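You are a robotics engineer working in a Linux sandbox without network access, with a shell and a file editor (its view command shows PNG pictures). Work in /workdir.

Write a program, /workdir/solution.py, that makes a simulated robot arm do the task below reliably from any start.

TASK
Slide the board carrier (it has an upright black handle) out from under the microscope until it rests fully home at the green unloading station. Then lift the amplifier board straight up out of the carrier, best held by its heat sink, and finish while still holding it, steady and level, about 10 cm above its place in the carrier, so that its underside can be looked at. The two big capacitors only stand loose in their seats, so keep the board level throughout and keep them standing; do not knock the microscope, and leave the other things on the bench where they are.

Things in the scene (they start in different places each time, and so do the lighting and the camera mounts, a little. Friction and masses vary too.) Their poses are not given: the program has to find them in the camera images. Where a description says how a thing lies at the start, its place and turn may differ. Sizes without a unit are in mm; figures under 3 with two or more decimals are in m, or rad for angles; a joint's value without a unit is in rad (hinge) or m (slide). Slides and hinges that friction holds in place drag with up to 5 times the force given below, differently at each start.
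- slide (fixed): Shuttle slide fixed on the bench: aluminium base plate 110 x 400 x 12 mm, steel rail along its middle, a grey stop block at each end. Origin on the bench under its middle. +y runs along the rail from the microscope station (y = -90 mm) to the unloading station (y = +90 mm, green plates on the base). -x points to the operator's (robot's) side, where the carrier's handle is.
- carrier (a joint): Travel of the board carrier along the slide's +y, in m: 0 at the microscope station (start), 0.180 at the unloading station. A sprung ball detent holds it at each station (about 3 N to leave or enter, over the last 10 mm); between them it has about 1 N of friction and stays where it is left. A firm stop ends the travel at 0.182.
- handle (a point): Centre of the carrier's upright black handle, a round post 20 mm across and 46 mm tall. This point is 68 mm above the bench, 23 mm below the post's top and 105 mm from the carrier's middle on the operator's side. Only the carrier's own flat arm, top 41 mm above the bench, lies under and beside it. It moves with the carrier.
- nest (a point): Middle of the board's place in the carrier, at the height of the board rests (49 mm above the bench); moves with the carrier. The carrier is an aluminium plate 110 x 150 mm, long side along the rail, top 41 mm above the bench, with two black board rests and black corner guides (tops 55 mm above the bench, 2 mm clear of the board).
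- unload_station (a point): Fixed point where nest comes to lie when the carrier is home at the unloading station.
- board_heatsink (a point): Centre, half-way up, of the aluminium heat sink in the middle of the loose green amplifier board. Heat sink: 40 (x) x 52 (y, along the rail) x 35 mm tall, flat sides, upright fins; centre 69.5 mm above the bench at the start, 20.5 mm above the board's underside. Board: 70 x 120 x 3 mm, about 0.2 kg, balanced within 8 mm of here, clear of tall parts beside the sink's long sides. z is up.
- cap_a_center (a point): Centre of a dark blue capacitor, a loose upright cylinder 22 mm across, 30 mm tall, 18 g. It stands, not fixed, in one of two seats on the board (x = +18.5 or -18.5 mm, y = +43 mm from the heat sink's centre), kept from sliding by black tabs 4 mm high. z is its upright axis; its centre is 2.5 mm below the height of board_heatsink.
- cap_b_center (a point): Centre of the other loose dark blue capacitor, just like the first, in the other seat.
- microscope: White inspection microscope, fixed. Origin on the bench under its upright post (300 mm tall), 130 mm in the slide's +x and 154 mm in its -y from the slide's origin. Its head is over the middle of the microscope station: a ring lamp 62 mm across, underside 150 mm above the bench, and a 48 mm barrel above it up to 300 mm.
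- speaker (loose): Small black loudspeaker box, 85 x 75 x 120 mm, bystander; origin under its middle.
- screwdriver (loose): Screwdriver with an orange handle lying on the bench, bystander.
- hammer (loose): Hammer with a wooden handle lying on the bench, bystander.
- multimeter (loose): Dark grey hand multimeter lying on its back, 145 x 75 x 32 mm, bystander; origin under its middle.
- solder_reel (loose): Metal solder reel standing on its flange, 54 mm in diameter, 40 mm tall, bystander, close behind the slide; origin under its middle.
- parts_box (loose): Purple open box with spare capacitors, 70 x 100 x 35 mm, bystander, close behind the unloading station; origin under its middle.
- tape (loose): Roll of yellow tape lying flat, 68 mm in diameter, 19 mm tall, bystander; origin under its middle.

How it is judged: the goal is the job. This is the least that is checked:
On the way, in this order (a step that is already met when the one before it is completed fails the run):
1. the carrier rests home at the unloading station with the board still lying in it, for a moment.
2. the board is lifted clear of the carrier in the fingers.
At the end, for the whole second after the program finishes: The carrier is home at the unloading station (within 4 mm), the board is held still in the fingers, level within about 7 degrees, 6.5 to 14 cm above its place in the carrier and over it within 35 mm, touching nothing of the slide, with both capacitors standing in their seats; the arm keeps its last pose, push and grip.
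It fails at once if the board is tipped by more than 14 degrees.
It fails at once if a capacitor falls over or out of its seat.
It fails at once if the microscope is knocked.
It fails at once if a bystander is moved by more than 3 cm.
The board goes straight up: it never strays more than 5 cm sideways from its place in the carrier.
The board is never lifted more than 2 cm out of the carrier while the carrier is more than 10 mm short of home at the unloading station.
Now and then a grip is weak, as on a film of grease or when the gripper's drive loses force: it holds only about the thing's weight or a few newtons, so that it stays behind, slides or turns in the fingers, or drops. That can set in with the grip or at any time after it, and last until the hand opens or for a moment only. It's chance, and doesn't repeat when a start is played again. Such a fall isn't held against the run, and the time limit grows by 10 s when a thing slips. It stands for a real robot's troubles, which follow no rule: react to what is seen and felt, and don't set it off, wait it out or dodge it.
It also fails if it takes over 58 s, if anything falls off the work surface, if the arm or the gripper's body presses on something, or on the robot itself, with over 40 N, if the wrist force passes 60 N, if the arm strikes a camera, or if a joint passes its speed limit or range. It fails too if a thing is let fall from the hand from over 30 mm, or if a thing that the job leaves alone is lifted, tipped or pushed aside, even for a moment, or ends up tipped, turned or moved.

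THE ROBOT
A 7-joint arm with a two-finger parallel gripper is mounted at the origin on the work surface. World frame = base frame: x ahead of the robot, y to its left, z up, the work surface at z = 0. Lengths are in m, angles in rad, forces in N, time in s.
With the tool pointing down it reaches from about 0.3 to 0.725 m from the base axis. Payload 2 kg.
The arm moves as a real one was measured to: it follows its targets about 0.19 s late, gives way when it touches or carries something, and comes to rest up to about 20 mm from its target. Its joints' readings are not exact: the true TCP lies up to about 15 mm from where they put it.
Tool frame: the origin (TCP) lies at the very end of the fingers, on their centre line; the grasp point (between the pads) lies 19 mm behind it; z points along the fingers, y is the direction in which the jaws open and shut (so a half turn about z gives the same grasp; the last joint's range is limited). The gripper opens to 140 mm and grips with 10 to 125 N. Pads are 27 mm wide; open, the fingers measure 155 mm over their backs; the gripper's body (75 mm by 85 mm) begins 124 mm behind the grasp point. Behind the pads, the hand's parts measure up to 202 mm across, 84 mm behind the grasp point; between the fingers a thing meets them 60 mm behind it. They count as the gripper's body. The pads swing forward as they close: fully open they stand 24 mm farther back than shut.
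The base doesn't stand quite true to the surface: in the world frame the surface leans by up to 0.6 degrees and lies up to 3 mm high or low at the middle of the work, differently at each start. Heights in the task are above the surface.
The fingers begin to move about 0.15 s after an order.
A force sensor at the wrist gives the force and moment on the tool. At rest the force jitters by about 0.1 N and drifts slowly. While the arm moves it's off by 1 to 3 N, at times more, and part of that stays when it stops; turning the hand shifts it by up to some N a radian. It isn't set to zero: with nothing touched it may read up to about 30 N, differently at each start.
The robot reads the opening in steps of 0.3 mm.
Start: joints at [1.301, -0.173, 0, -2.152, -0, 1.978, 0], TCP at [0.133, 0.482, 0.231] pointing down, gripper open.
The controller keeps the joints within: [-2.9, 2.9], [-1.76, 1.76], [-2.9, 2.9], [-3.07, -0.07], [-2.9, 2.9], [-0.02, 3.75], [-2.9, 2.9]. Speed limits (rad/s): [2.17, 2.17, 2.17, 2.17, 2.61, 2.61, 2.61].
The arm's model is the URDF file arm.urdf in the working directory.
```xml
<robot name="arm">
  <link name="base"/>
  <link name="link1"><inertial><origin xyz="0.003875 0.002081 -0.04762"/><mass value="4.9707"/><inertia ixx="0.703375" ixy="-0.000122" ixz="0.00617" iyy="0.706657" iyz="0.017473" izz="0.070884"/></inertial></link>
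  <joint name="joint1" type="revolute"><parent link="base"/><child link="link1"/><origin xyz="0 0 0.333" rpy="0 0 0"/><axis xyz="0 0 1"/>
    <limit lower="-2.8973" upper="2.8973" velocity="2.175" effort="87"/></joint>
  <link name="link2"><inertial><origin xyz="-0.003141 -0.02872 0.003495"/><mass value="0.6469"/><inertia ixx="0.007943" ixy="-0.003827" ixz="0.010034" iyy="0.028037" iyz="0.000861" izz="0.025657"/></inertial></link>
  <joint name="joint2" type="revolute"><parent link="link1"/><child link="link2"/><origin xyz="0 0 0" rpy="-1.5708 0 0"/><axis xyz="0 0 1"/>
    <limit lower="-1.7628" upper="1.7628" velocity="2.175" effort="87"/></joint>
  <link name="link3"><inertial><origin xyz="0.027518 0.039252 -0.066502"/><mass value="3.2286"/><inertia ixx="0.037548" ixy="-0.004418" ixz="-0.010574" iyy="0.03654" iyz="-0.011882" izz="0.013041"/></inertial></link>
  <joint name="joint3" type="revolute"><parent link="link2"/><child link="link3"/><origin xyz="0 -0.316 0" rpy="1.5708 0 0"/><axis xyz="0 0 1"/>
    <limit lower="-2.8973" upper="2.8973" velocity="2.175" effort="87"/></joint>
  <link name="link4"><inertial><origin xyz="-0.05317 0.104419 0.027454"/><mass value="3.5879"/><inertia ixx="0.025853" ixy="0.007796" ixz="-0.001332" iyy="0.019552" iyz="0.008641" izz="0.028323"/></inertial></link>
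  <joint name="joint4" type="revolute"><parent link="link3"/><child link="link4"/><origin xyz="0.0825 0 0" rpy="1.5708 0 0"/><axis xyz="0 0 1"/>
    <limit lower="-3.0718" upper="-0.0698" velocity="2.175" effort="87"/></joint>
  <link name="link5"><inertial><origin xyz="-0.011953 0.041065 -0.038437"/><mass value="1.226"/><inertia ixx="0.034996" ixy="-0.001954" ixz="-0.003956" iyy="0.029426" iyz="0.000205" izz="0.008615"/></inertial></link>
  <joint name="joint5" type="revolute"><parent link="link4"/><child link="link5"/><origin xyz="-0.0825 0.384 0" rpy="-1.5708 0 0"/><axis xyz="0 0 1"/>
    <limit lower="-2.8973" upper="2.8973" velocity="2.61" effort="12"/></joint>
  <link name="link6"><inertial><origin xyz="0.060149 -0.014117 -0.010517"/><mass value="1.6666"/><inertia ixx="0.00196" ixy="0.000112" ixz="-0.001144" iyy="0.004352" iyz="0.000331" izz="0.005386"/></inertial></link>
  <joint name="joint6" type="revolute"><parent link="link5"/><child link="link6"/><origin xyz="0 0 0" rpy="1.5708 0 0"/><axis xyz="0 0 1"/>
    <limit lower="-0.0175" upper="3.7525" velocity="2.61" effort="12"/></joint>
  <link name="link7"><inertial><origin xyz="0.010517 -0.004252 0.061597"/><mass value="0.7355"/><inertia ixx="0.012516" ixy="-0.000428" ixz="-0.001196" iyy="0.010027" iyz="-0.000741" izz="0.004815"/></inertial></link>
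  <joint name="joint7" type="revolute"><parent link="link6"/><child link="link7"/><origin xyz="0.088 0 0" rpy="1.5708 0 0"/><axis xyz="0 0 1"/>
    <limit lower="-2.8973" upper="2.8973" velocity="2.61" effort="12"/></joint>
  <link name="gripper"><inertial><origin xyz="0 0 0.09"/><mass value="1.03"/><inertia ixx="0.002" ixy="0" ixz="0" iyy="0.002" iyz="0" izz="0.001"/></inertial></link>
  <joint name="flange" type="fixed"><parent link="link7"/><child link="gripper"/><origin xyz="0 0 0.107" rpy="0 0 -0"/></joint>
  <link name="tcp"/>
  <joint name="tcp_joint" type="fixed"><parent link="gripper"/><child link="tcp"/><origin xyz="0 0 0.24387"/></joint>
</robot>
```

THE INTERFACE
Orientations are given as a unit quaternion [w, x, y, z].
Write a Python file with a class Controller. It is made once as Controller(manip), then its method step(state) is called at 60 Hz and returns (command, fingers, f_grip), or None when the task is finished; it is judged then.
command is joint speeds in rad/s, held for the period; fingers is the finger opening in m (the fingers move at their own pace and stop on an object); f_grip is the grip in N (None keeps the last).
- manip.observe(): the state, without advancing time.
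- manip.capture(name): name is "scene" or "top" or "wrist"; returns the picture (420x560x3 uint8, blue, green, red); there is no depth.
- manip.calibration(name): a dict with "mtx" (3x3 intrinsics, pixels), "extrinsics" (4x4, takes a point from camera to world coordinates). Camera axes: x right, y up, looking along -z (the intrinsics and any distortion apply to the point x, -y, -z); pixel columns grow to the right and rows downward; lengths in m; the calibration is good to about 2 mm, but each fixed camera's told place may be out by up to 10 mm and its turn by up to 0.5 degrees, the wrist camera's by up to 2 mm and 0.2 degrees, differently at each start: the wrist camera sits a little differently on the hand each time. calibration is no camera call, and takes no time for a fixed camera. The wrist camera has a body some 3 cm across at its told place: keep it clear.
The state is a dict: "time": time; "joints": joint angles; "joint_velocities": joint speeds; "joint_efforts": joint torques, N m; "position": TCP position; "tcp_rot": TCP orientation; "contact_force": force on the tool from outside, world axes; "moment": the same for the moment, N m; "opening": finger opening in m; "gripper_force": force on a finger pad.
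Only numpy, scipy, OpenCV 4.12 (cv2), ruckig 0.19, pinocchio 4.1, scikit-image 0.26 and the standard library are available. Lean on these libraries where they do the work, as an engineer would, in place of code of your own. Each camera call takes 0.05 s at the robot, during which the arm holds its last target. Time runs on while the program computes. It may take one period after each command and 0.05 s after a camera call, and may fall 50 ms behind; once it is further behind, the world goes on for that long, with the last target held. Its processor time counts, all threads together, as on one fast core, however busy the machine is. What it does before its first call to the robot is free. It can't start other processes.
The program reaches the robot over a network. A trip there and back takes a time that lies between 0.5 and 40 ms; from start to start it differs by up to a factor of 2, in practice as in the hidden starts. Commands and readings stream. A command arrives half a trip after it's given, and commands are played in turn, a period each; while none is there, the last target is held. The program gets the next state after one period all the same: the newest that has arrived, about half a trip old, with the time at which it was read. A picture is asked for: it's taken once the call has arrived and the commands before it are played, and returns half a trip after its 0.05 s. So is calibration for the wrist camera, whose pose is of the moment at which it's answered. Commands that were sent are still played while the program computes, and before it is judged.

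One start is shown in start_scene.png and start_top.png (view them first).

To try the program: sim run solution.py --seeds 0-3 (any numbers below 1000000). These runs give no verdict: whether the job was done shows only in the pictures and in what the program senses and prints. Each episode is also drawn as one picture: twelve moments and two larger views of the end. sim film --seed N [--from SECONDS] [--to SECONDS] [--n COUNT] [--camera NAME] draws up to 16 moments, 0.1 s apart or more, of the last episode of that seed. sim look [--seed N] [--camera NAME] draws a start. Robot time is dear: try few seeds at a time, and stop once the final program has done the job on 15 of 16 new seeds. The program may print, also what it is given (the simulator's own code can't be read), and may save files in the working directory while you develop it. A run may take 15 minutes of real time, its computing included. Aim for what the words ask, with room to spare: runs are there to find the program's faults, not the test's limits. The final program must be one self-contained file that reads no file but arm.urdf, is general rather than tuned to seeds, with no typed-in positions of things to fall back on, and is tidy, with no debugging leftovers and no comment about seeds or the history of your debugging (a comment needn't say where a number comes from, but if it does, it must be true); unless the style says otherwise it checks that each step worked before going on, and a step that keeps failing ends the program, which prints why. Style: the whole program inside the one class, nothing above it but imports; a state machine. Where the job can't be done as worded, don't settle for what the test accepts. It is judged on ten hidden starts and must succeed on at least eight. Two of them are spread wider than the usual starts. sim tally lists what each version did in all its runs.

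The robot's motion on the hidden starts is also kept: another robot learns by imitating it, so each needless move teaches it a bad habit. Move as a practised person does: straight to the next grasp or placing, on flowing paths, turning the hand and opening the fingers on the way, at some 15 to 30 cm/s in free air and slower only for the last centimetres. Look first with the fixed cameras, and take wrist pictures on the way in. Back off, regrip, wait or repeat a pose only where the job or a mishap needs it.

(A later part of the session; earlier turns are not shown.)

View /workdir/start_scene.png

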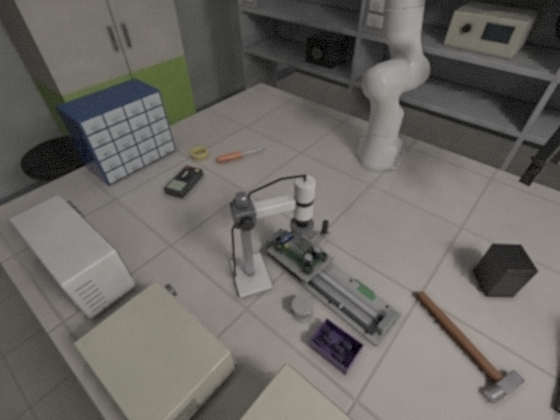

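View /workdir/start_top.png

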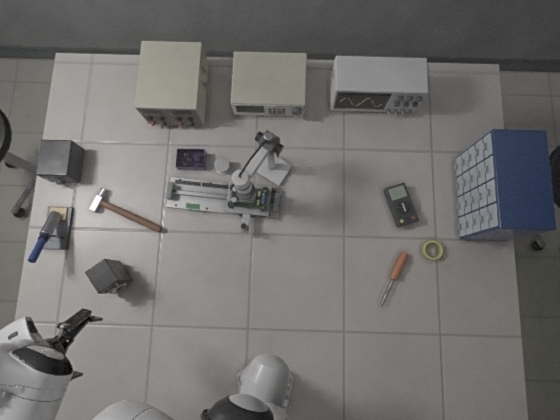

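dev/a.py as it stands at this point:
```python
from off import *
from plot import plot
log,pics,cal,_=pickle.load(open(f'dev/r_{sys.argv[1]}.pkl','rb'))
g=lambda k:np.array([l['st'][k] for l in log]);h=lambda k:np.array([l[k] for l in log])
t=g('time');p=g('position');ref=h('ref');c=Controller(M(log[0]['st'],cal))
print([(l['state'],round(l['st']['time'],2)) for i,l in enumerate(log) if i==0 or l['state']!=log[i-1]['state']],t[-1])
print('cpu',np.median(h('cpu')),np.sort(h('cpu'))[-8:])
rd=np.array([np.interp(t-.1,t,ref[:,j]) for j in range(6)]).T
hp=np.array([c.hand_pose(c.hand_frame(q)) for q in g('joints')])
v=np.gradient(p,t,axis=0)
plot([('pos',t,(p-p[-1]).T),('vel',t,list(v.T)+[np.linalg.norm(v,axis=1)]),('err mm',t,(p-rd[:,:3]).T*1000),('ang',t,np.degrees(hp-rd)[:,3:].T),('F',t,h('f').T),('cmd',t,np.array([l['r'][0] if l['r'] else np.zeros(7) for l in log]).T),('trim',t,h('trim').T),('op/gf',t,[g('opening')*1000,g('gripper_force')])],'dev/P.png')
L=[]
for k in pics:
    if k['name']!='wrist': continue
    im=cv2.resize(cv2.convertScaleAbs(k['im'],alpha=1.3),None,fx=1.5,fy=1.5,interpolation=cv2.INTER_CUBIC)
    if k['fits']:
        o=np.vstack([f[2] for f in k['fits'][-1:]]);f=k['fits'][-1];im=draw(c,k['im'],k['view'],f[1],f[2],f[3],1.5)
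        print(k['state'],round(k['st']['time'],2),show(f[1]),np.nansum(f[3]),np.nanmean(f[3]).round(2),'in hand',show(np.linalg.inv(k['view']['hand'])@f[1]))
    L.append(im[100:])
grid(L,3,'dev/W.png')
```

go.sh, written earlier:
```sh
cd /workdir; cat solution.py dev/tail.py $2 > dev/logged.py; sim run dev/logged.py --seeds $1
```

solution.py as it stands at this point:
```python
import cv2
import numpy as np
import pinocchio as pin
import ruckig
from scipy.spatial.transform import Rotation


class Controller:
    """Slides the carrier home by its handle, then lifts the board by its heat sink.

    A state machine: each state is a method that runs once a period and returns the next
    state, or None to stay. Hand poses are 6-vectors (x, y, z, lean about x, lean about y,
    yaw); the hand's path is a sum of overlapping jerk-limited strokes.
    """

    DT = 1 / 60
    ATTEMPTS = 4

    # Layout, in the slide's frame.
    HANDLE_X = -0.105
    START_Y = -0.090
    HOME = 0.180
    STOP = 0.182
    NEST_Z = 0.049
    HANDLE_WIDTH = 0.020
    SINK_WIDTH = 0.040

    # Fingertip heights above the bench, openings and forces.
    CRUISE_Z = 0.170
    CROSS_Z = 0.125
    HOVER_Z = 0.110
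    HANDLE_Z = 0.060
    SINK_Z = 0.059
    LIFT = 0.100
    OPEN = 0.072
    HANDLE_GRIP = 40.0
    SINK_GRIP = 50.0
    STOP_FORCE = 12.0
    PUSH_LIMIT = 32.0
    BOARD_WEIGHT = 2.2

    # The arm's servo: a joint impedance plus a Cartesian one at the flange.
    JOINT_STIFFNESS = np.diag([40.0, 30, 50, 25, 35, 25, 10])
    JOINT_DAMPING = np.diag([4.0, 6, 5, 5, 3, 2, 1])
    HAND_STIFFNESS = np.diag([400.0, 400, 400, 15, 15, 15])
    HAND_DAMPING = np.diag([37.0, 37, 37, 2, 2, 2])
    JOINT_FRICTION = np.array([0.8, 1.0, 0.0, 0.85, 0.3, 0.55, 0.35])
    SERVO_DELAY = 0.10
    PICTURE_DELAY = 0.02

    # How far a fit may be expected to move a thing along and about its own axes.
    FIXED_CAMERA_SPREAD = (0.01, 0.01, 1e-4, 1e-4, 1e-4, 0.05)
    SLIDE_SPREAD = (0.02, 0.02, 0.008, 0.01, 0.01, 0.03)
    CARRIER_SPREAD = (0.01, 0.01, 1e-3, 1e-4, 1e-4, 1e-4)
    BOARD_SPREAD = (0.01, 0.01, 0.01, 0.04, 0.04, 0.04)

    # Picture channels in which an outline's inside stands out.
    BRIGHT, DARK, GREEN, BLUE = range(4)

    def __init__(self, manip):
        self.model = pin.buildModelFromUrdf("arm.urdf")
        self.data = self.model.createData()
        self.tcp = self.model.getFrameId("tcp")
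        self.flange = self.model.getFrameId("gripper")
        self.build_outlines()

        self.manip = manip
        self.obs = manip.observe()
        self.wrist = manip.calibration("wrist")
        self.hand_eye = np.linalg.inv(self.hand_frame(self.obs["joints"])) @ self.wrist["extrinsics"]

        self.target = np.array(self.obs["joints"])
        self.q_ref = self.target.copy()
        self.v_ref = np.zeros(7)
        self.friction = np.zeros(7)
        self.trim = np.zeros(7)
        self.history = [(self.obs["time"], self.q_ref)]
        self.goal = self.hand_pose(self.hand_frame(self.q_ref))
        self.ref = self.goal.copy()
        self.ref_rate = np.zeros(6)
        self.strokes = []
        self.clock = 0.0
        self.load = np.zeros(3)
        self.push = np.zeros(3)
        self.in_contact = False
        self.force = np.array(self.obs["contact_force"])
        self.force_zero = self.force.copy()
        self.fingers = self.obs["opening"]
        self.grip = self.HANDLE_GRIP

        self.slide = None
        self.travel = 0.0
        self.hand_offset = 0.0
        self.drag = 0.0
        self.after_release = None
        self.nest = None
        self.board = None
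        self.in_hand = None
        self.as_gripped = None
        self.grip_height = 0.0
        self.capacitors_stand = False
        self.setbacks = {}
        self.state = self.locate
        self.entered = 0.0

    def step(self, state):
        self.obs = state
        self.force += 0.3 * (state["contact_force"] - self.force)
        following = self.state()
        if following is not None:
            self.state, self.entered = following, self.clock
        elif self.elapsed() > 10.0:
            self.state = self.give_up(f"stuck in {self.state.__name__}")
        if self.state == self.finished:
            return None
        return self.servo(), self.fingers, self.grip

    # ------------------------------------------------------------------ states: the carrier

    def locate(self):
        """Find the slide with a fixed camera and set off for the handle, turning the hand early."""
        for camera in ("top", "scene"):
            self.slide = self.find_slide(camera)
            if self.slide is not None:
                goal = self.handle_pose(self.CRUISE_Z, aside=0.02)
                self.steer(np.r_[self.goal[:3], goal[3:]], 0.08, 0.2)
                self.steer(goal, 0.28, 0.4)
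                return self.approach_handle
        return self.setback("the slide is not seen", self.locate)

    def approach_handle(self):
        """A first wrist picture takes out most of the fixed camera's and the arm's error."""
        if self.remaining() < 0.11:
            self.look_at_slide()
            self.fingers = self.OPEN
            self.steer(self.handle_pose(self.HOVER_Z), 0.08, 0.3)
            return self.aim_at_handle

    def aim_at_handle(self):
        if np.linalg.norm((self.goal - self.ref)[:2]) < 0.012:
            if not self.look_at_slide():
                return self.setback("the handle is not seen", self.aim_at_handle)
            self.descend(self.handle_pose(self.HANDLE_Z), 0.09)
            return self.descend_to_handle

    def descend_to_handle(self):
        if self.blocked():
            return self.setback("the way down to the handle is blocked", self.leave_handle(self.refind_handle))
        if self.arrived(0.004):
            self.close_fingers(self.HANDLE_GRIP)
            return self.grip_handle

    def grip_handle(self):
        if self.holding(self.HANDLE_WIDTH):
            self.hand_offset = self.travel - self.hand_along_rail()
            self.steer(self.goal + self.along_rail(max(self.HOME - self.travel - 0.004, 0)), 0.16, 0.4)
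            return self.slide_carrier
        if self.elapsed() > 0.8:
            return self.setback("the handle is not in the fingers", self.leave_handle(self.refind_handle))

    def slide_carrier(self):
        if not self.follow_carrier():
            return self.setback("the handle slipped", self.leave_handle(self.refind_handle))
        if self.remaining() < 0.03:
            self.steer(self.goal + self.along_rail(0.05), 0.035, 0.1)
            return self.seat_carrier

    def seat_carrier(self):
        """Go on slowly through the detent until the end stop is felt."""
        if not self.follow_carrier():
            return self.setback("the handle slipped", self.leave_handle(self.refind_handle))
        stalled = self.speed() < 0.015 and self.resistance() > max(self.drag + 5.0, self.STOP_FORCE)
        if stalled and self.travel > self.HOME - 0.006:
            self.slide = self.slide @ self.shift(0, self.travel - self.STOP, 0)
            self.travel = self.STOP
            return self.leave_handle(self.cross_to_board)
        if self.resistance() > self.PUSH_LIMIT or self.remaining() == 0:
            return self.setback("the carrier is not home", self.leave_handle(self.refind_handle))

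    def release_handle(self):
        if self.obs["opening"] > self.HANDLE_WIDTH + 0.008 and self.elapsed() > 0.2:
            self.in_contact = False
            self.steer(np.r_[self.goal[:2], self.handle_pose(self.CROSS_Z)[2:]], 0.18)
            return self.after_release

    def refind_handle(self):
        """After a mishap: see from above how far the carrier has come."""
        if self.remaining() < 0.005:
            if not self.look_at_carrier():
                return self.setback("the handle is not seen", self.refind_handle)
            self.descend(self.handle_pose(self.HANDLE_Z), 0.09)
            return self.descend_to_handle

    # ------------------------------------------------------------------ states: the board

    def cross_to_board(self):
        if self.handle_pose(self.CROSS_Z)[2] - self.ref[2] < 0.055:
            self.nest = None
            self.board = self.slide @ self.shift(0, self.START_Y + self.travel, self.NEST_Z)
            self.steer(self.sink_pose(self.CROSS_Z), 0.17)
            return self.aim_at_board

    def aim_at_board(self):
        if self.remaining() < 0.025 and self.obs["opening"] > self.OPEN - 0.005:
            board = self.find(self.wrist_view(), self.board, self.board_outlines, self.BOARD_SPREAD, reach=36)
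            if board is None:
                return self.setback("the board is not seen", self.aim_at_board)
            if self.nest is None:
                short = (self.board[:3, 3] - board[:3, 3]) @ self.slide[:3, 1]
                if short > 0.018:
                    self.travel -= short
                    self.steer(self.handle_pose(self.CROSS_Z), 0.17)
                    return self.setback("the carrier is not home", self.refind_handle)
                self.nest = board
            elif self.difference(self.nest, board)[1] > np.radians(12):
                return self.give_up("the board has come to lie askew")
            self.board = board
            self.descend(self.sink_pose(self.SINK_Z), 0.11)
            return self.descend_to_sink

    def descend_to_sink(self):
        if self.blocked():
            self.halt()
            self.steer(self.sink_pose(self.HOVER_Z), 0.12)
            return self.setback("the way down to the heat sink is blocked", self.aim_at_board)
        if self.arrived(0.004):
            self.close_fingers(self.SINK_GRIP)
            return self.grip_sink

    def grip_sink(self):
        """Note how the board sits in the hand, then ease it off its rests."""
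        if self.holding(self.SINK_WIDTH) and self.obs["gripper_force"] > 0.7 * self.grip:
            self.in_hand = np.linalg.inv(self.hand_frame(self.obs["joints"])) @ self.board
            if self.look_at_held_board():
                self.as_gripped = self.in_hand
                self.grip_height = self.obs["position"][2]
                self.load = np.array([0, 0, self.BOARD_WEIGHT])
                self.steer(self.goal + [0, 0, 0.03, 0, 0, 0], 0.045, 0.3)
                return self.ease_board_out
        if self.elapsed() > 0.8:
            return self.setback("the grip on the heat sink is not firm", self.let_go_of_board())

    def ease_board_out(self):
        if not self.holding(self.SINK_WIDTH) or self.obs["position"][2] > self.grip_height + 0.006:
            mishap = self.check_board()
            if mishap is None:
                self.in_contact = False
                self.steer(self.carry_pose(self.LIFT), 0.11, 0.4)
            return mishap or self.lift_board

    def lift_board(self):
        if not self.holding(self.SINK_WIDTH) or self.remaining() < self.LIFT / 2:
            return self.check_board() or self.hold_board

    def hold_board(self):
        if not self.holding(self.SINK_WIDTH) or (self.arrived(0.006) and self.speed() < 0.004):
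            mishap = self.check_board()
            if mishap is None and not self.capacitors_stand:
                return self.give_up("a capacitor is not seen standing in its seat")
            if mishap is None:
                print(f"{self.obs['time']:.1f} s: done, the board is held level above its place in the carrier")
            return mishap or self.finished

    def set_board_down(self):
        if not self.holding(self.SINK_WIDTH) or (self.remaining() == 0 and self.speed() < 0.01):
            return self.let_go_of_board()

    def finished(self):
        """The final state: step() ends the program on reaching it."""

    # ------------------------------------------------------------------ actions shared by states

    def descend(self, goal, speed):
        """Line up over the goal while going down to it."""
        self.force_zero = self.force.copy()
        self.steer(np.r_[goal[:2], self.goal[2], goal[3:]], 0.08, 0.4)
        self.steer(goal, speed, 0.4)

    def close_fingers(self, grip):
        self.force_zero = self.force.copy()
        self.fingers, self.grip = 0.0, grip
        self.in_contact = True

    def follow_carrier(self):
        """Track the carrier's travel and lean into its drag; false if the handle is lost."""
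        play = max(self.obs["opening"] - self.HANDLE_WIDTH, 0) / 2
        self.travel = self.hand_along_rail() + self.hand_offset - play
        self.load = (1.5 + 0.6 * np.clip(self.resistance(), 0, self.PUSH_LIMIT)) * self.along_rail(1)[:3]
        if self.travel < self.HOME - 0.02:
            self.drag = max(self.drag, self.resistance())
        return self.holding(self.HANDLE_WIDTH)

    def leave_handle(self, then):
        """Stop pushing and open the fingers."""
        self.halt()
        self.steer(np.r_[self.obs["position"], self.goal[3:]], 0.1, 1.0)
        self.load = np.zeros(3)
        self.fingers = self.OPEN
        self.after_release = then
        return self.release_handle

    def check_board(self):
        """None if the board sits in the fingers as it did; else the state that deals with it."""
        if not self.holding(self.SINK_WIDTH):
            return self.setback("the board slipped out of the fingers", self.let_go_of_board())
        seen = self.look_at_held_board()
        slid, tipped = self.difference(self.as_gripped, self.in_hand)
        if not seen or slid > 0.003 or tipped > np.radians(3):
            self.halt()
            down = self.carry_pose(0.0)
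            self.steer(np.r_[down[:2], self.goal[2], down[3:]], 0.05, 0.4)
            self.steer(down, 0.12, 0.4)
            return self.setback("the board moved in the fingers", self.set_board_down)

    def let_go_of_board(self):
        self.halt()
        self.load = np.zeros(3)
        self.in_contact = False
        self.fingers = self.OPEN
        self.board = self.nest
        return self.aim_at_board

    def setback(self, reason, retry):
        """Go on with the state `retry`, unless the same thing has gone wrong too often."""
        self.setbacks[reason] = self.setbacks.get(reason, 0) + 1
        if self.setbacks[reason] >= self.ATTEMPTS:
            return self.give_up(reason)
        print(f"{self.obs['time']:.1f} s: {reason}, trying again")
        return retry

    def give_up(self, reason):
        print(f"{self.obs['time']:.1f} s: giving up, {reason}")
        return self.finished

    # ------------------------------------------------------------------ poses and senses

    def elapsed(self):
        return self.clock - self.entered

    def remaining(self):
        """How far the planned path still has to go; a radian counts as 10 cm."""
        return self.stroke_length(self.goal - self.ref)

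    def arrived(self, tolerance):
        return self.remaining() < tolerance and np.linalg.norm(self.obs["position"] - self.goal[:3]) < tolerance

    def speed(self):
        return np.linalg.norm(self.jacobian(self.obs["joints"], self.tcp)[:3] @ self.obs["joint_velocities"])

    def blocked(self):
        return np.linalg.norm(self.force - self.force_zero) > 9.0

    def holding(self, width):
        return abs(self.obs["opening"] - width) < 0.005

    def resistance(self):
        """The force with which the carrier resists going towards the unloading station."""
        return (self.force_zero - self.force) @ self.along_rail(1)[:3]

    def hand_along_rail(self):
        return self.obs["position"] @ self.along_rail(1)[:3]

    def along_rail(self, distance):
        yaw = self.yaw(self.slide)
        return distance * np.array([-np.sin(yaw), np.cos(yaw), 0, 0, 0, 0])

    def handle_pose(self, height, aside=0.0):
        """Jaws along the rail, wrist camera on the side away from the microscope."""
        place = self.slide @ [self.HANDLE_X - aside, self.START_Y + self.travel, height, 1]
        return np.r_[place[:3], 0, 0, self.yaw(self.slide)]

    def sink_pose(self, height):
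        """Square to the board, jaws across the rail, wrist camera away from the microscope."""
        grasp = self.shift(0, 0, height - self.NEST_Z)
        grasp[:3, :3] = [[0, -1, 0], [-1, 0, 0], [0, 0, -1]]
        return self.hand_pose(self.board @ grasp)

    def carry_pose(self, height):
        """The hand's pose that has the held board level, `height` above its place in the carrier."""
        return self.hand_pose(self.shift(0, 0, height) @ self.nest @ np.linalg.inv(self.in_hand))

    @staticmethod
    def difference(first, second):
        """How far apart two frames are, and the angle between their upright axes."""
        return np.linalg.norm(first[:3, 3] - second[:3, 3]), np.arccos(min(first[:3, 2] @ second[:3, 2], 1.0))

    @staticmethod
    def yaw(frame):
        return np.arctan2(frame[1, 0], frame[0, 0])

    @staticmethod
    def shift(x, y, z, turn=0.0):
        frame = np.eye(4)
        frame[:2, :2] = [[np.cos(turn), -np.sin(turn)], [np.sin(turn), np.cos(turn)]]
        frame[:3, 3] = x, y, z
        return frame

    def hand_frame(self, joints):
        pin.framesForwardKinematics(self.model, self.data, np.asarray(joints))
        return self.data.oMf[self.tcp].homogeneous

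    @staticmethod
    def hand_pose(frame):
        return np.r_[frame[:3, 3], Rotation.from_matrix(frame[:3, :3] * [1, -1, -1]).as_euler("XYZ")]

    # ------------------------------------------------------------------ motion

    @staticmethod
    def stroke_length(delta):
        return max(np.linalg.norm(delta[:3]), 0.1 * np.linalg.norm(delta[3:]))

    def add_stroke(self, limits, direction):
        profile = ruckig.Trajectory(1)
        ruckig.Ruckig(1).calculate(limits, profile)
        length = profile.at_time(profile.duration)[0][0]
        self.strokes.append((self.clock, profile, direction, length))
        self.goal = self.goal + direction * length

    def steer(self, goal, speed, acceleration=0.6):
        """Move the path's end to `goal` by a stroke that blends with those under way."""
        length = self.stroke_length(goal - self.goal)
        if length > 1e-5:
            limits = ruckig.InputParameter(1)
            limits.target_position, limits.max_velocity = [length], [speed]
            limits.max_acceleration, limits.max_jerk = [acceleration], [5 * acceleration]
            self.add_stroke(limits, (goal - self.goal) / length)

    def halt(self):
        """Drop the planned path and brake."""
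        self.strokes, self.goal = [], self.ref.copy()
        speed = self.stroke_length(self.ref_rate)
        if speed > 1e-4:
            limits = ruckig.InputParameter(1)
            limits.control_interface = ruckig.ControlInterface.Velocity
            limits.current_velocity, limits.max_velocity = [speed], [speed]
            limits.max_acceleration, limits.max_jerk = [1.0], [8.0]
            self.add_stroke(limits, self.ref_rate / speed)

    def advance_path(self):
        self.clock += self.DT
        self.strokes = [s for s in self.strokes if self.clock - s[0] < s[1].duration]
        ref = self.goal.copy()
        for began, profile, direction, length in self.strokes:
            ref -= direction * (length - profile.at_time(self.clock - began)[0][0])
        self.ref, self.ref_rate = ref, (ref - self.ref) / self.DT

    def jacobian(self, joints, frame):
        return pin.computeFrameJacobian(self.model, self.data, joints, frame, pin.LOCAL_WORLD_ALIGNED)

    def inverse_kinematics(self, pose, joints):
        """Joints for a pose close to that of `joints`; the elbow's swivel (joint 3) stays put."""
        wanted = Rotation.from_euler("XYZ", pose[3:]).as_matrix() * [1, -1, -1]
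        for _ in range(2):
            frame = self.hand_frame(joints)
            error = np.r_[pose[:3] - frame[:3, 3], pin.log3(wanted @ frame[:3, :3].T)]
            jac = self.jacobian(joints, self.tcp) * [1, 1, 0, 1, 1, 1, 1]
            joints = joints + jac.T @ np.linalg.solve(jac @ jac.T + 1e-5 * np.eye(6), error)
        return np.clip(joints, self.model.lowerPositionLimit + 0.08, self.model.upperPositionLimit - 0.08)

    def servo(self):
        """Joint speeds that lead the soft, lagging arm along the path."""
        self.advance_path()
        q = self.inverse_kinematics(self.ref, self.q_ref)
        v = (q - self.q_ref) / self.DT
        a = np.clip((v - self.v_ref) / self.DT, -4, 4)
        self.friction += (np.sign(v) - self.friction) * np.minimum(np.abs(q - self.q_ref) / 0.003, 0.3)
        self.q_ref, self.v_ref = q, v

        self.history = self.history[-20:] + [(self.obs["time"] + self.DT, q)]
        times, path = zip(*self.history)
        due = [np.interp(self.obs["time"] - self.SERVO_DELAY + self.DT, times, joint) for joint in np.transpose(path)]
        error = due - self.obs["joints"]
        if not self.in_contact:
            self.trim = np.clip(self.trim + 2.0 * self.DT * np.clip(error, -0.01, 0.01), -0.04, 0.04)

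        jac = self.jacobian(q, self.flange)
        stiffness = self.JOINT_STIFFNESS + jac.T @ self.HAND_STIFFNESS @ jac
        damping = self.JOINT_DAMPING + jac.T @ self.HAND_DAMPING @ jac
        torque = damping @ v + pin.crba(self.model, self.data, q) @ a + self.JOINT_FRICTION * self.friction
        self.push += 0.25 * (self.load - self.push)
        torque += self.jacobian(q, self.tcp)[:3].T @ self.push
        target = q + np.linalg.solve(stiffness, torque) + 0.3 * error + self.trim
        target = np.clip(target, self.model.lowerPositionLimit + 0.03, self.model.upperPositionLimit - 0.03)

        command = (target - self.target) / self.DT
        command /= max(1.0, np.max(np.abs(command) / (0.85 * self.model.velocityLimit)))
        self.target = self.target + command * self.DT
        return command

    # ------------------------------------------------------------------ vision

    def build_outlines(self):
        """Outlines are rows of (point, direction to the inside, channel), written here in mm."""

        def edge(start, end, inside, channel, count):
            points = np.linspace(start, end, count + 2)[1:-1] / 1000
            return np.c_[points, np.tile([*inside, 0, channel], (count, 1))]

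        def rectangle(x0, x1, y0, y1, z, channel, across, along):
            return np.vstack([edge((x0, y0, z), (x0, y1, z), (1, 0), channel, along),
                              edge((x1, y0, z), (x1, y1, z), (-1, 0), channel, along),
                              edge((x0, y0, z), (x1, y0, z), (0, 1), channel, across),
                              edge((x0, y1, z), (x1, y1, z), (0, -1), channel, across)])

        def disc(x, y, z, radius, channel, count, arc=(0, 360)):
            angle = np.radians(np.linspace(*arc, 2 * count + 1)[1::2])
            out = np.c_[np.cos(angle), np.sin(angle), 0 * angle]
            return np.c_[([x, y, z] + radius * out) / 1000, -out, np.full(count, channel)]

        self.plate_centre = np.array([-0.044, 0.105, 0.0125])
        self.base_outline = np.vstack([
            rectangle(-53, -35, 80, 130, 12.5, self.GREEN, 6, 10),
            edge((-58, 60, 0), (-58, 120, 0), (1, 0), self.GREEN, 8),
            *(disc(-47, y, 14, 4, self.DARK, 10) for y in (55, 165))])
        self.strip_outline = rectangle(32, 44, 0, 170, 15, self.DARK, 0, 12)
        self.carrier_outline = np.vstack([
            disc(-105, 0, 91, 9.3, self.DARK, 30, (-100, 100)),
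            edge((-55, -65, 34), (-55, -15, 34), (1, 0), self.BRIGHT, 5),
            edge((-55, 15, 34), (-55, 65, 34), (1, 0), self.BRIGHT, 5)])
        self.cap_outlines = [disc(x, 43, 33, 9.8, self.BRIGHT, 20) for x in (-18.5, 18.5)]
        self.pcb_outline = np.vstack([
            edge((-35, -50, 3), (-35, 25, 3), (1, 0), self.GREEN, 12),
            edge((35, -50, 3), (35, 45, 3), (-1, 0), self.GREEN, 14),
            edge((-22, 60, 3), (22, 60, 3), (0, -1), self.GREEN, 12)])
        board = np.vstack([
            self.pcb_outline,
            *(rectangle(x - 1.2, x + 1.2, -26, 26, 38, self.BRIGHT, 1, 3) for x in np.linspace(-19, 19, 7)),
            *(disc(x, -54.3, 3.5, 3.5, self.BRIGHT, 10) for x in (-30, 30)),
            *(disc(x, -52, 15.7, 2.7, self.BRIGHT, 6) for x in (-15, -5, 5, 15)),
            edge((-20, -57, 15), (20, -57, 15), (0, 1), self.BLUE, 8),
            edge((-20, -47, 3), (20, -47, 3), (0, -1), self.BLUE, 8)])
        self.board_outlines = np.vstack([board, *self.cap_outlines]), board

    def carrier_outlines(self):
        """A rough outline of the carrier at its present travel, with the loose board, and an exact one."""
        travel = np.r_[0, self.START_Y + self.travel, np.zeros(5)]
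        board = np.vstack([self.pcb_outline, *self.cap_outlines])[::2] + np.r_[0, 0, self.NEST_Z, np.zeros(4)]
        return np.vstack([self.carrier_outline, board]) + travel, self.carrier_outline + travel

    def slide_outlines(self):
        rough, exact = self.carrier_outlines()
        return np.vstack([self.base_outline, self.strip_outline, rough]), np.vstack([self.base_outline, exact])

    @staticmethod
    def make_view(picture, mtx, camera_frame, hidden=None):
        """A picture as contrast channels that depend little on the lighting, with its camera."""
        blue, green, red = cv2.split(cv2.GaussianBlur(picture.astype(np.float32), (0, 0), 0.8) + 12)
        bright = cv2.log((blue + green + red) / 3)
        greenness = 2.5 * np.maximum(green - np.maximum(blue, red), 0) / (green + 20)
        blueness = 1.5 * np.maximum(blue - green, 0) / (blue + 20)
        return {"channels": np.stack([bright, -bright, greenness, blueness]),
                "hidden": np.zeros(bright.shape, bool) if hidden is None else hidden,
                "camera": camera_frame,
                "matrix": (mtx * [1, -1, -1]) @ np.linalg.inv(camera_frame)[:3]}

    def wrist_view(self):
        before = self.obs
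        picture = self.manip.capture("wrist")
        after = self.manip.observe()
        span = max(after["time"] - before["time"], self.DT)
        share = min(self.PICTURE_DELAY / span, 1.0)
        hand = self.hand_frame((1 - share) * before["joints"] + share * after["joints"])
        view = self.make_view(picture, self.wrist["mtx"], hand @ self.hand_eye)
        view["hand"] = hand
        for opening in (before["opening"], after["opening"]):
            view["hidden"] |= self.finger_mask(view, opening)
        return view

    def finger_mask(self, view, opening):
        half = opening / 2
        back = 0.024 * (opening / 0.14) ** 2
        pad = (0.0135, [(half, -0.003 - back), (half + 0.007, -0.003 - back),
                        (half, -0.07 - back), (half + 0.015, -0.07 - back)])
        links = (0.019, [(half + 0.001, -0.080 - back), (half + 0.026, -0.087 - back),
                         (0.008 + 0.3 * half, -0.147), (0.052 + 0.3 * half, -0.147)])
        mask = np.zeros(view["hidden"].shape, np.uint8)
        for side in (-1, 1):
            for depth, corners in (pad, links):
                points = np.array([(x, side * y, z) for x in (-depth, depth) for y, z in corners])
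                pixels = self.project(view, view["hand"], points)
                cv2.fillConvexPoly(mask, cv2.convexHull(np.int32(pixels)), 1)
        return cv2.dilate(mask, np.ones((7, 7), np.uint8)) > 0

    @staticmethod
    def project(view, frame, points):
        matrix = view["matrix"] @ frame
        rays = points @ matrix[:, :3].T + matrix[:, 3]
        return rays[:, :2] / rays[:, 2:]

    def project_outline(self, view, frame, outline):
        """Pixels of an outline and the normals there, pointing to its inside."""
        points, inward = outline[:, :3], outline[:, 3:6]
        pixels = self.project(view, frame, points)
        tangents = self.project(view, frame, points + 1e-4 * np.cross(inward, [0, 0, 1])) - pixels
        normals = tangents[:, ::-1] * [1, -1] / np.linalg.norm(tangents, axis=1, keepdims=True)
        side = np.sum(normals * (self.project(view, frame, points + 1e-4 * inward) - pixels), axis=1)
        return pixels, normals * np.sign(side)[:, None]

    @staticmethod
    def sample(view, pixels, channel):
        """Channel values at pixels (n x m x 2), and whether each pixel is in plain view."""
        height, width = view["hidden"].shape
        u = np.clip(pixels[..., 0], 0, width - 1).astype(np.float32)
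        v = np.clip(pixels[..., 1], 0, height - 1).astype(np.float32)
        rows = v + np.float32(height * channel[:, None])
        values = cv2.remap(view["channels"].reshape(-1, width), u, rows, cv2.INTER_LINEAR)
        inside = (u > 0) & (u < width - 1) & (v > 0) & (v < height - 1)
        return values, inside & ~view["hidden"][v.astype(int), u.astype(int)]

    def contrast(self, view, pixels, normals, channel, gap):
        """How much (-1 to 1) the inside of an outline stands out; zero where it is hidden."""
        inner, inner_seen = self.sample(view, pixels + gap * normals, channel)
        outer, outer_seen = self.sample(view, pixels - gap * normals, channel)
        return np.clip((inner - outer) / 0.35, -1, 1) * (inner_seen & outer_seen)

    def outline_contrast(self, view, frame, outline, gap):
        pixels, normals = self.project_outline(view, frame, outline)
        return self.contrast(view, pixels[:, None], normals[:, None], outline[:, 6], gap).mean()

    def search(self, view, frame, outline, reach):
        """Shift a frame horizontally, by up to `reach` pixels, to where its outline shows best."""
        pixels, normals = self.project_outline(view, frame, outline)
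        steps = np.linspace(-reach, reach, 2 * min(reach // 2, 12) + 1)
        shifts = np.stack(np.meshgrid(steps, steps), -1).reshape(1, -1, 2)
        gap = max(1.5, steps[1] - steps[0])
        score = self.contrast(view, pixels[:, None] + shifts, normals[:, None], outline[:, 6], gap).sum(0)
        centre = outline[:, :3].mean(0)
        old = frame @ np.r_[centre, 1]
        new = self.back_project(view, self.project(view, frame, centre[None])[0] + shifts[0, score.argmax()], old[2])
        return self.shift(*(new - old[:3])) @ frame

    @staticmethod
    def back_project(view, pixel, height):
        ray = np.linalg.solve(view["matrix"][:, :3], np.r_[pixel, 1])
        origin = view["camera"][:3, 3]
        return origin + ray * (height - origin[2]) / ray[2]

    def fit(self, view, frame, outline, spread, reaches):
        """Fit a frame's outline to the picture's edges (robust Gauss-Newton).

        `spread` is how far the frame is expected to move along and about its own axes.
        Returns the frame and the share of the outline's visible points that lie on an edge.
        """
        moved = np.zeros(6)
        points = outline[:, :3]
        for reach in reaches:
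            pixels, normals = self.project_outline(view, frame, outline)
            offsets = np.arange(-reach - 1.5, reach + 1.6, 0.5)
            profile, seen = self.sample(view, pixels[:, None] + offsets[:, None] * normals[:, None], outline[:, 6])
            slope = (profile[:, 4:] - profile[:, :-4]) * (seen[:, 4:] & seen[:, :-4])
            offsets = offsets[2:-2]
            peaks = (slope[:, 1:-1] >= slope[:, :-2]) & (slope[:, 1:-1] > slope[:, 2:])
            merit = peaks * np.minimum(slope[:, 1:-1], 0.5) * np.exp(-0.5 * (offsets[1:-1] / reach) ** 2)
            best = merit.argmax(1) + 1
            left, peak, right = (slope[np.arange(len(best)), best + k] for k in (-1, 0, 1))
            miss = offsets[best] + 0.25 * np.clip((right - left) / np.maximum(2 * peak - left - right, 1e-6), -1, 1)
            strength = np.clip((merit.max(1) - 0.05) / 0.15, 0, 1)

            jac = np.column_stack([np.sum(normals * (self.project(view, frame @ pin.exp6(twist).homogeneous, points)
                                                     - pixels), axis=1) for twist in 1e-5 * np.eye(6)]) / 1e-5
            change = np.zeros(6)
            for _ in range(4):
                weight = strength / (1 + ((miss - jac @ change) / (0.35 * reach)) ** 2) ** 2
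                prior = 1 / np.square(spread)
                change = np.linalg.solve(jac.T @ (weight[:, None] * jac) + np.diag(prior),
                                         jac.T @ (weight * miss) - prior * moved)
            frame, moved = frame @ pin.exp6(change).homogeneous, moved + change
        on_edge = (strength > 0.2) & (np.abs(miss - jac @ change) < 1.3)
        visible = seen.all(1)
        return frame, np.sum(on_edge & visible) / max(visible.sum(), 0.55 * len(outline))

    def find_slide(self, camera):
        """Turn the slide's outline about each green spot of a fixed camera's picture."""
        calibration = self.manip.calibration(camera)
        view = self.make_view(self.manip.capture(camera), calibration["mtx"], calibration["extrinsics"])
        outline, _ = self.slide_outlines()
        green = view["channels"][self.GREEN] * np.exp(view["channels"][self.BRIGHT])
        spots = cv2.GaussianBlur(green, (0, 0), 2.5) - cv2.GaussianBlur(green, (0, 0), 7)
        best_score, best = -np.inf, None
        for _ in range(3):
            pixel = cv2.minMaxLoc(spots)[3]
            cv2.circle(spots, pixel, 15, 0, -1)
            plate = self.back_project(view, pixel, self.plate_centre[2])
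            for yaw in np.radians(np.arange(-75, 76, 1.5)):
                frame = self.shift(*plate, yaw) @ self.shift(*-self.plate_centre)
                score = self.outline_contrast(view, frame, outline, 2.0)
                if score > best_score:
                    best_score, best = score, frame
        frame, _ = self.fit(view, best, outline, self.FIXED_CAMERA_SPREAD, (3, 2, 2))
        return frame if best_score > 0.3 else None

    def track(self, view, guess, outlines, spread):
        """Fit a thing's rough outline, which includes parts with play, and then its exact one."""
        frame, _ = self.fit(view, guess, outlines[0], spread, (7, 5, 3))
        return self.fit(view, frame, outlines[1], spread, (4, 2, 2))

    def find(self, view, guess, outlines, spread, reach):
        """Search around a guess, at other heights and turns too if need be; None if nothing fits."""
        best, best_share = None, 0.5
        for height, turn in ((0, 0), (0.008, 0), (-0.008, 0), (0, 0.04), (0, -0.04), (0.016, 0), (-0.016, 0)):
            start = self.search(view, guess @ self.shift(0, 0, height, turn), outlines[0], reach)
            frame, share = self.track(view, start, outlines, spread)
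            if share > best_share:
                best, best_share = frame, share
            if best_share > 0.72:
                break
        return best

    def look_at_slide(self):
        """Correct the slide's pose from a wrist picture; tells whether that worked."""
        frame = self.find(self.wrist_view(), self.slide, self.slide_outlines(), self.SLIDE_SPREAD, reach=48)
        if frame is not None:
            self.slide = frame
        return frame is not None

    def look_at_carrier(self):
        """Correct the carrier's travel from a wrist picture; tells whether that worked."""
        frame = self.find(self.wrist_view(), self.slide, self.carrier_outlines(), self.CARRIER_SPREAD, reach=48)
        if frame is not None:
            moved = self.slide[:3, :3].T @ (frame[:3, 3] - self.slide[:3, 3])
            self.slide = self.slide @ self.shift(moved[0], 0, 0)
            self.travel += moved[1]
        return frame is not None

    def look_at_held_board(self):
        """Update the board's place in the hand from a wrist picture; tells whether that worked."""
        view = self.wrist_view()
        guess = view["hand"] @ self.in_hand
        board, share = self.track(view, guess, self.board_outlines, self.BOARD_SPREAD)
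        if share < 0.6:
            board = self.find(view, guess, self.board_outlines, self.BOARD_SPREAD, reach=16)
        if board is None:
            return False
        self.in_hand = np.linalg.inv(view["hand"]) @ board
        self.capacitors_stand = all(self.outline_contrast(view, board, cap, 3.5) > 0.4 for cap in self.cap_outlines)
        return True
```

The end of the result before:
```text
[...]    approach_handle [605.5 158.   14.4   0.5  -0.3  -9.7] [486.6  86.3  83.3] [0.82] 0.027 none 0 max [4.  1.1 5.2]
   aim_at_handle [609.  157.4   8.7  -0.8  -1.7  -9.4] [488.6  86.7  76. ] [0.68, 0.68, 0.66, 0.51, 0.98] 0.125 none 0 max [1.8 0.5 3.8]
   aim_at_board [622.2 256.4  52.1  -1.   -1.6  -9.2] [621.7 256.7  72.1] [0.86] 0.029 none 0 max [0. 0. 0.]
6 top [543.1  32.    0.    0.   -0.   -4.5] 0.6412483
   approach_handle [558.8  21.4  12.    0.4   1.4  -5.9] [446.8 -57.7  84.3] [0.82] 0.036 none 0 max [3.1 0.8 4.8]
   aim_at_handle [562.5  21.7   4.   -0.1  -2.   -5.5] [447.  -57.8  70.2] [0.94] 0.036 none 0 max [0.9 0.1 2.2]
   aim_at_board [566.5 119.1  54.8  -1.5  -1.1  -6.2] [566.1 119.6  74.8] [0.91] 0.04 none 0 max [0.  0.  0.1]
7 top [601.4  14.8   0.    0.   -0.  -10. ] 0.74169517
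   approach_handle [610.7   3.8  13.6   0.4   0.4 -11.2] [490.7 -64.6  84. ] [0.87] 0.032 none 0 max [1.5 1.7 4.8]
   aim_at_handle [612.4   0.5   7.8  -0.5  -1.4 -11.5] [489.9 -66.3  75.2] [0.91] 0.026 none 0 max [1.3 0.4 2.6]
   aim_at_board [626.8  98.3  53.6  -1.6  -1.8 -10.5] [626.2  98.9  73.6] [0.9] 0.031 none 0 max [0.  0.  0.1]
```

```bash
cd /workdir; python - <<'E'
s=open('solution.py').read()
def rep(a,b,n=1):
    global s
    assert s.count(a)==n,a
    s=s.replace(a,b)
rep("self.SLIDE_SPREAD, reach=48","self.SLIDE_SPREAD, reach=60")
rep("2 * min(reach // 2, 12) + 1","2 * min(reach // 2, 14) + 1")
rep('''if self.holding(self.SINK_WIDTH) and self.obs["gripper_force"] > 0.7 * self.grip:''','if self.firm():')
rep('''if not self.holding(self.SINK_WIDTH) or self.obs["pos''','''if not self.firm() or self.obs["pos''')
rep('''if not self.holding(self.SINK_WIDTH) or self.remaining() < self.LIFT''','''if not self.firm() or self.remaining() < self.LIFT''')
rep('''if not self.holding(self.SINK_WIDTH) or (self.arrived''','''if not self.firm() or (self.arrived''')
rep('''        if not seen or slid > 0.003 or tipped > np.radians(3):''','''        if not seen or not self.firm() or slid > 0.003 or tipped > np.radians(3):''')
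rep("the board moved in the fingers","the board does not sit firmly in the fingers")
rep('''    def resistance(self''','''    def firm(self):
        return self.holding(self.SINK_WIDTH) and self.obs["gripper_force"] > 0.5 * self.SINK_GRIP

    def resistance(self''')
open('solution.py','w').write(s)
E
cat > dev/fA.py <<'E'
def FAULT(s,st,r):
    n=s.state.__name__
    if n=='slide_carrier' and s.travel>.07 and not s.setbacks: return r[0],.06,r[2]
    if n in('ease_board_out','set_board_down') and len(s.setbacks)==1: return r[0],.0412,r[2]
    return r
E
cat > dev/fB.py <<'E'
def FAULT(s,st,r):
    n=s.state.__name__
    if n=='lift_board' and not s.setbacks and st['position'][2]>s.grip_height+.012:
        s._n=getattr(s,'_n',0)+1
        if s._n<4:
            s._lie=True; return r[0],.0405,r[2]
    return r
Controller.firm=lambda s: s.holding(s.SINK_WIDTH) if getattr(s,'_lie',0) and not s.setbacks else _Base.firm(s)
E
cat > dev/fC.py <<'E'
def FAULT(s,st,r):
    n=s.state.__name__
    if n in('lift_board','hold_board') and not s.setbacks and st['position'][2]>s.grip_height+.012: return r[0],.05,r[2]
    return r
E
bash dev/go.sh 8 dev/fA.py; bash dev/go.sh 9 dev/fB.py; bash dev/go.sh 10 dev/fC.py; for k in 10 9 8; do python dev/a.py $k; cp dev/W.png dev/W$k.png; cp dev/P.png dev/P$k.png; done
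```

```text
seed 8: ran (19.06 s)
  peaks (forces smoothed over 0.04 s; joint_speed as a share of its limit): {'wrist_N': 15.2, 'joint_speed': 0.67}
  printed:
    5.7 s: the handle slipped, trying again
    12.7 s: the board does not sit firmly in the fingers, trying again
    14.1 s: the board does not sit firmly in the fingers, trying again
    17.7 s: done, the board is held level above its place in the carrier
    log 8
seed 8 drawn, picture: /workdir/pics/film_14_8.png
1 run
seed 9: ran (16.17 s)
  peaks (forces smoothed over 0.04 s; joint_speed as a share of its limit): {'wrist_N': 15.81, 'joint_speed': 0.68}
  printed:
    10.7 s: the board does not sit firmly in the fingers, trying again
    14.8 s: done, the board is held level above its place in the carrier
    log 9
seed 9 drawn, picture: /workdir/pics/film_15_9.png
1 run
seed 10: ran (15.74 s, 0.07 s of it while the program computed)
  peaks (forces smoothed over 0.04 s; joint_speed as a share of its limit): {'wrist_N': 16.47, 'joint_speed': 0.67}
  printed:
    11.0 s: the board does not sit firmly in the fingers, trying again
    14.4 s: giving up, a capacitor is not seen standing in its seat
    log 10
seed 10 drawn, picture: /workdir/pics/film_16_10.png
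1 run
[('locate', 0.02), ('approach_handle', 0.17), ('aim_at_handle', 2.86), ('descend_to_handle', 3.76), ('grip_handle', 4.66), ('slide_carrier', 5.04), ('seat_carrier', 6.26), ('release_handle', 7.31), ('cross_to_board', 7.54), ('aim_at_board', 7.81), ('descend_to_sink', 8.92), ('grip_sink', 9.87), ('ease_board_out', 10.28), ('lift_board', 10.83), ('set_board_down', 11.13), ('aim_at_board', 11.15), ('descend_to_sink', 11.49), ('grip_sink', 12.14), ('ease_board_out', 12.55), ('lift_board', 13.1), ('hold_board', 13.57)] 14.3583
cpu 0.0 [0.0496 0.0517 0.0521 0.0613 0.0628 0.0662 0.0663 0.3094]
approach_handle 2.77 [ 554.5 -140.6    6.5    0.6    1.6  -13.6] 82.29166666666669 0.82 in hand [ 211.8   30.2  175.2 -179.8    1.8   -0.8]
aim_at_handle 3.66 [ 554.1 -143.1    1.8   -0.7   -0.2  -14.1] 91.95402298850576 0.92 in hand [116.4 -85.4 135.2 179.3  -0.4  -1. ]
aim_at_board 8.82 [573.1 -44.1  50.2  -1.8  -0.8 -13.2] 143.37931034482762 0.93 in hand [   8.   -15.5   76.1 -179.7   -1.4   71.2]
grip_sink 10.18 [572.3 -41.2  50.9  -1.8  -0.9 -13.3] 146.3762376237624 0.95 in hand [ -0.6   2.4   9.4 179.9  -0.2  89.9]
ease_board_out 10.74 [572.2 -41.6  58.8  -1.9  -0.8 -13.3] 144.85148514851483 0.94 in hand [ -0.5   2.5   9.6 179.9  -0.2  89.9]
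lift_board 11.03 [573.6 -42.1  67.6  -1.9  -0.6 -13.6] 137.045871559633 0.89 in hand [ -0.7   2.5  15.9 179.5  -0.2  89.7]
aim_at_board 11.4 [574.3 -43.   50.9  -1.9  -1.1 -14.2] 149.0 0.97 in hand [  -1.8    1.1   50.3 -179.8    0.    89.1]
grip_sink 12.46 [572.9 -41.6  51.1  -1.8  -1.2 -14.2] 132.65346534653466 0.86 in hand [ -0.2   2.4   6.7 180.   -0.   90.1]
ease_board_out 13.0 [572.7 -41.9  59.2  -1.9  -1.3 -14.2] 140.2772277227723 0.91 in hand [  -0.2    2.3    6.6 -180.    -0.1   90. ]
lift_board 13.48 [573.2 -42.9  88.2  -1.9  -0.9 -14. ] 141.80198019801983 0.92 in hand [ -0.1   2.5   7.1 179.7  -0.   90.1]
hold_board 14.36 [572.6 -44.8 151.   -2.   -0.3 -12.8] 140.2772277227723 0.91 in hand [ -0.1   2.7   7.  179.5   0.   90.2]
[('locate', 0.02), ('approach_handle', 0.1), ('aim_at_handle', 2.62), ('descend_to_handle', 3.38), ('grip_handle', 4.22), ('slide_carrier', 4.61), ('seat_carrier', 5.83), ('release_handle', 6.84), ('cross_to_board', 7.08), ('aim_at_board', 7.33), ('descend_to_sink', 8.44), ('grip_sink', 9.34), ('ease_board_out', 9.75), ('lift_board', 10.32), ('set_board_down', 10.81), ('aim_at_board', 11.81), ('descend_to_sink', 12.21), ('grip_sink', 12.47), ('ease_board_out', 12.88), ('lift_board', 13.46), ('hold_board', 13.97)] 14.7833
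cpu 0.0 [0.05   0.0501 0.0515 0.0671 0.0678 0.07   0.0766 0.1939]
approach_handle 2.52 [579.1  -2.4   3.7  -0.2  -1.    8.2] 100.0 1.0 in hand [174.1  44.1 177.7 179.6  -0.8  -0.3]
aim_at_handle 3.28 [578.4  -3.6   0.2  -1.   -1.5   8.1] 97.9591836734694 0.98 in hand [119.7 -80.8 143.2 178.8  -1.3  -0.4]
aim_at_board 8.34 [561.9  95.2  49.9  -1.7  -1.3   8.4] 145.26241134751774 0.94 in hand [ 12.3 -18.7  73.4 179.4  -1.3  70.5]
grip_sink 9.66 [562.1  97.5  50.2  -1.2  -1.6   8.4] 146.3 0.95 in hand [   0.    -0.     9.  -179.8    0.3   90.1]
ease_board_out 10.22 [561.8  97.1  57.6  -1.3  -1.5   8.3] 146.3 0.95 in hand [   0.1    0.     9.1 -179.8    0.3   90.1]
lift_board 10.72 [562.8  95.7  81.6  -1.7  -1.8   8.2] 143.1111111111111 0.93 in hand [   0.3   -0.    15.7 -179.6   -0.    90. ]
aim_at_board 12.11 [562.3  95.   49.5  -1.4  -1.5   8.6] 139.33333333333334 0.9 in hand [   0.2   -0.2   15.6 -179.4    0.3   90.1]
grip_sink 12.79 [562.2  95.7  50.4  -1.   -1.4   8.7] 142.03883495145632 0.92 in hand [ -3.3   0.2   9.8 179.9   0.6  90.2]
ease_board_out 13.37 [561.8  96.   58.3  -0.8  -1.2   8.7] 139.0485436893204 0.9 in hand [ -3.6   0.2   9.2 179.8   0.8  90.2]
lift_board 13.88 [562.3  97.2  92.3  -0.5  -0.8   8.9] 140.54368932038838 0.91 in hand [ -4.6   0.3   7.4 179.5   1.4  90.3]
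hold_board 14.78 [561.2  96.5 150.   -1.8  -1.3   8.4] 140.54368932038838 0.91 in hand [ -3.    0.3  10.5 179.8   0.4  90.3]
[('locate', 0.01), ('approach_handle', 0.09), ('aim_at_handle', 2.53), ('descend_to_handle', 3.43), ('grip_handle', 4.32), ('slide_carrier', 4.68), ('release_handle', 5.72), ('refind_handle', 5.93), ('descend_to_handle', 6.68), ('grip_handle', 7.68), ('slide_carrier', 8.05), ('seat_carrier', 8.62), ('release_handle', 9.63), ('cross_to_board', 9.85), ('aim_at_board', 10.12), ('descend_to_sink', 11.22), ('grip_sink', 12.13), ('ease_board_out', 12.52), ('set_board_down', 12.77), ('aim_at_board', 13.15), ('descend_to_sink', 13.51), ('grip_sink', 13.53), ('ease_board_out', 13.91), ('set_board_down', 14.18), ('aim_at_board', 14.64), ('descend_to_sink', 15.01), ('grip_sink', 15.51), ('ease_board_out', 15.89), ('lift_board', 16.43), ('hold_board', 16.92)] 17.6833
cpu 0.0 [0.0512 0.0515 0.0581 0.0644 0.0693 0.0696 0.0722 0.2045]
approach_handle 2.46 [599.6  27.5   3.    0.1  -0.1   8.3] 84.44444444444446 0.84 in hand [ 190.5   37.8  178.4 -180.    -0.1   -0.7]
aim_at_handle 3.35 [598.4  28.7  -0.1  -0.5  -1.9   8.5] 89.77272727272725 0.9 in hand [119.3 -89.6 133.6 179.2  -1.9  -0.2]
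refind_handle 6.6 [596.7  36.    0.4  -0.5  -1.9   8.5] 40.0 1.0 in hand [104.7   4.1 112.9 179.5  -1.7   0.1]
aim_at_board 11.13 [579.3 125.9  50.   -2.   -1.9   7.5] 148.61538461538458 0.97 in hand [ 12.9 -17.7  73.1 179.4  -2.2  69.8]
grip_sink 12.43 [577.3 128.8  50.4  -1.4  -1.8   7.9] 147.84 0.96 in hand [ -0.7   1.6   9.3 180.    0.4  90.3]
ease_board_out 12.68 [577.4 128.8  50.7  -1.3  -1.9   8.2] 146.59615384615384 0.95 in hand [  -0.6    1.5    9.2 -179.9    0.5   90.6]
aim_at_board 13.43 [577.9 127.9  50.   -1.3  -1.9   8.1] 150.67625899280574 0.98 in hand [  -1.4    0.7   10.2 -179.7    1.1   91. ]
grip_sink 13.82 [578.3 128.6  51.   -1.2  -1.9   8.3] 147.84 0.96 in hand [  -1.5    1.4    6.5 -179.7    1.    90.3]
ease_board_out 14.09 [577.3 128.2  50.8  -1.5  -2.1   8.4] 146.3762376237624 0.95 in hand [  -1.4    1.6    7.3 -179.9    0.4   89.9]
aim_at_board 14.93 [577.7 126.9  49.4  -1.7  -1.8   7.8] 150.7 0.98 in hand [  -2.3    1.8    7.4 -179.7    0.7   90.2]
grip_sink 15.81 [577.4 127.1  50.3  -1.8  -1.9   8. ] 144.57142857142856 0.94 in hand [ -1.9   1.7   8.6 179.8   0.4  89.8]
ease_board_out 16.34 [576.8 126.8  57.2  -1.8  -2.    7.9] 144.57142857142856 0.94 in hand [ -1.9   1.7   8.6 179.8   0.4  89.8]
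lift_board 16.84 [578.5 126.3  90.5  -1.9  -1.9   7.9] 146.14285714285717 0.95 in hand [ -1.7   1.7   8.9 179.8   0.3  89.8]
hold_board 17.68 [579.2 125.  149.9  -2.2  -1.7   7.6] 144.57142857142856 0.94 in hand [ -1.6   1.8   9.3 179.6   0.3  89.9]
```

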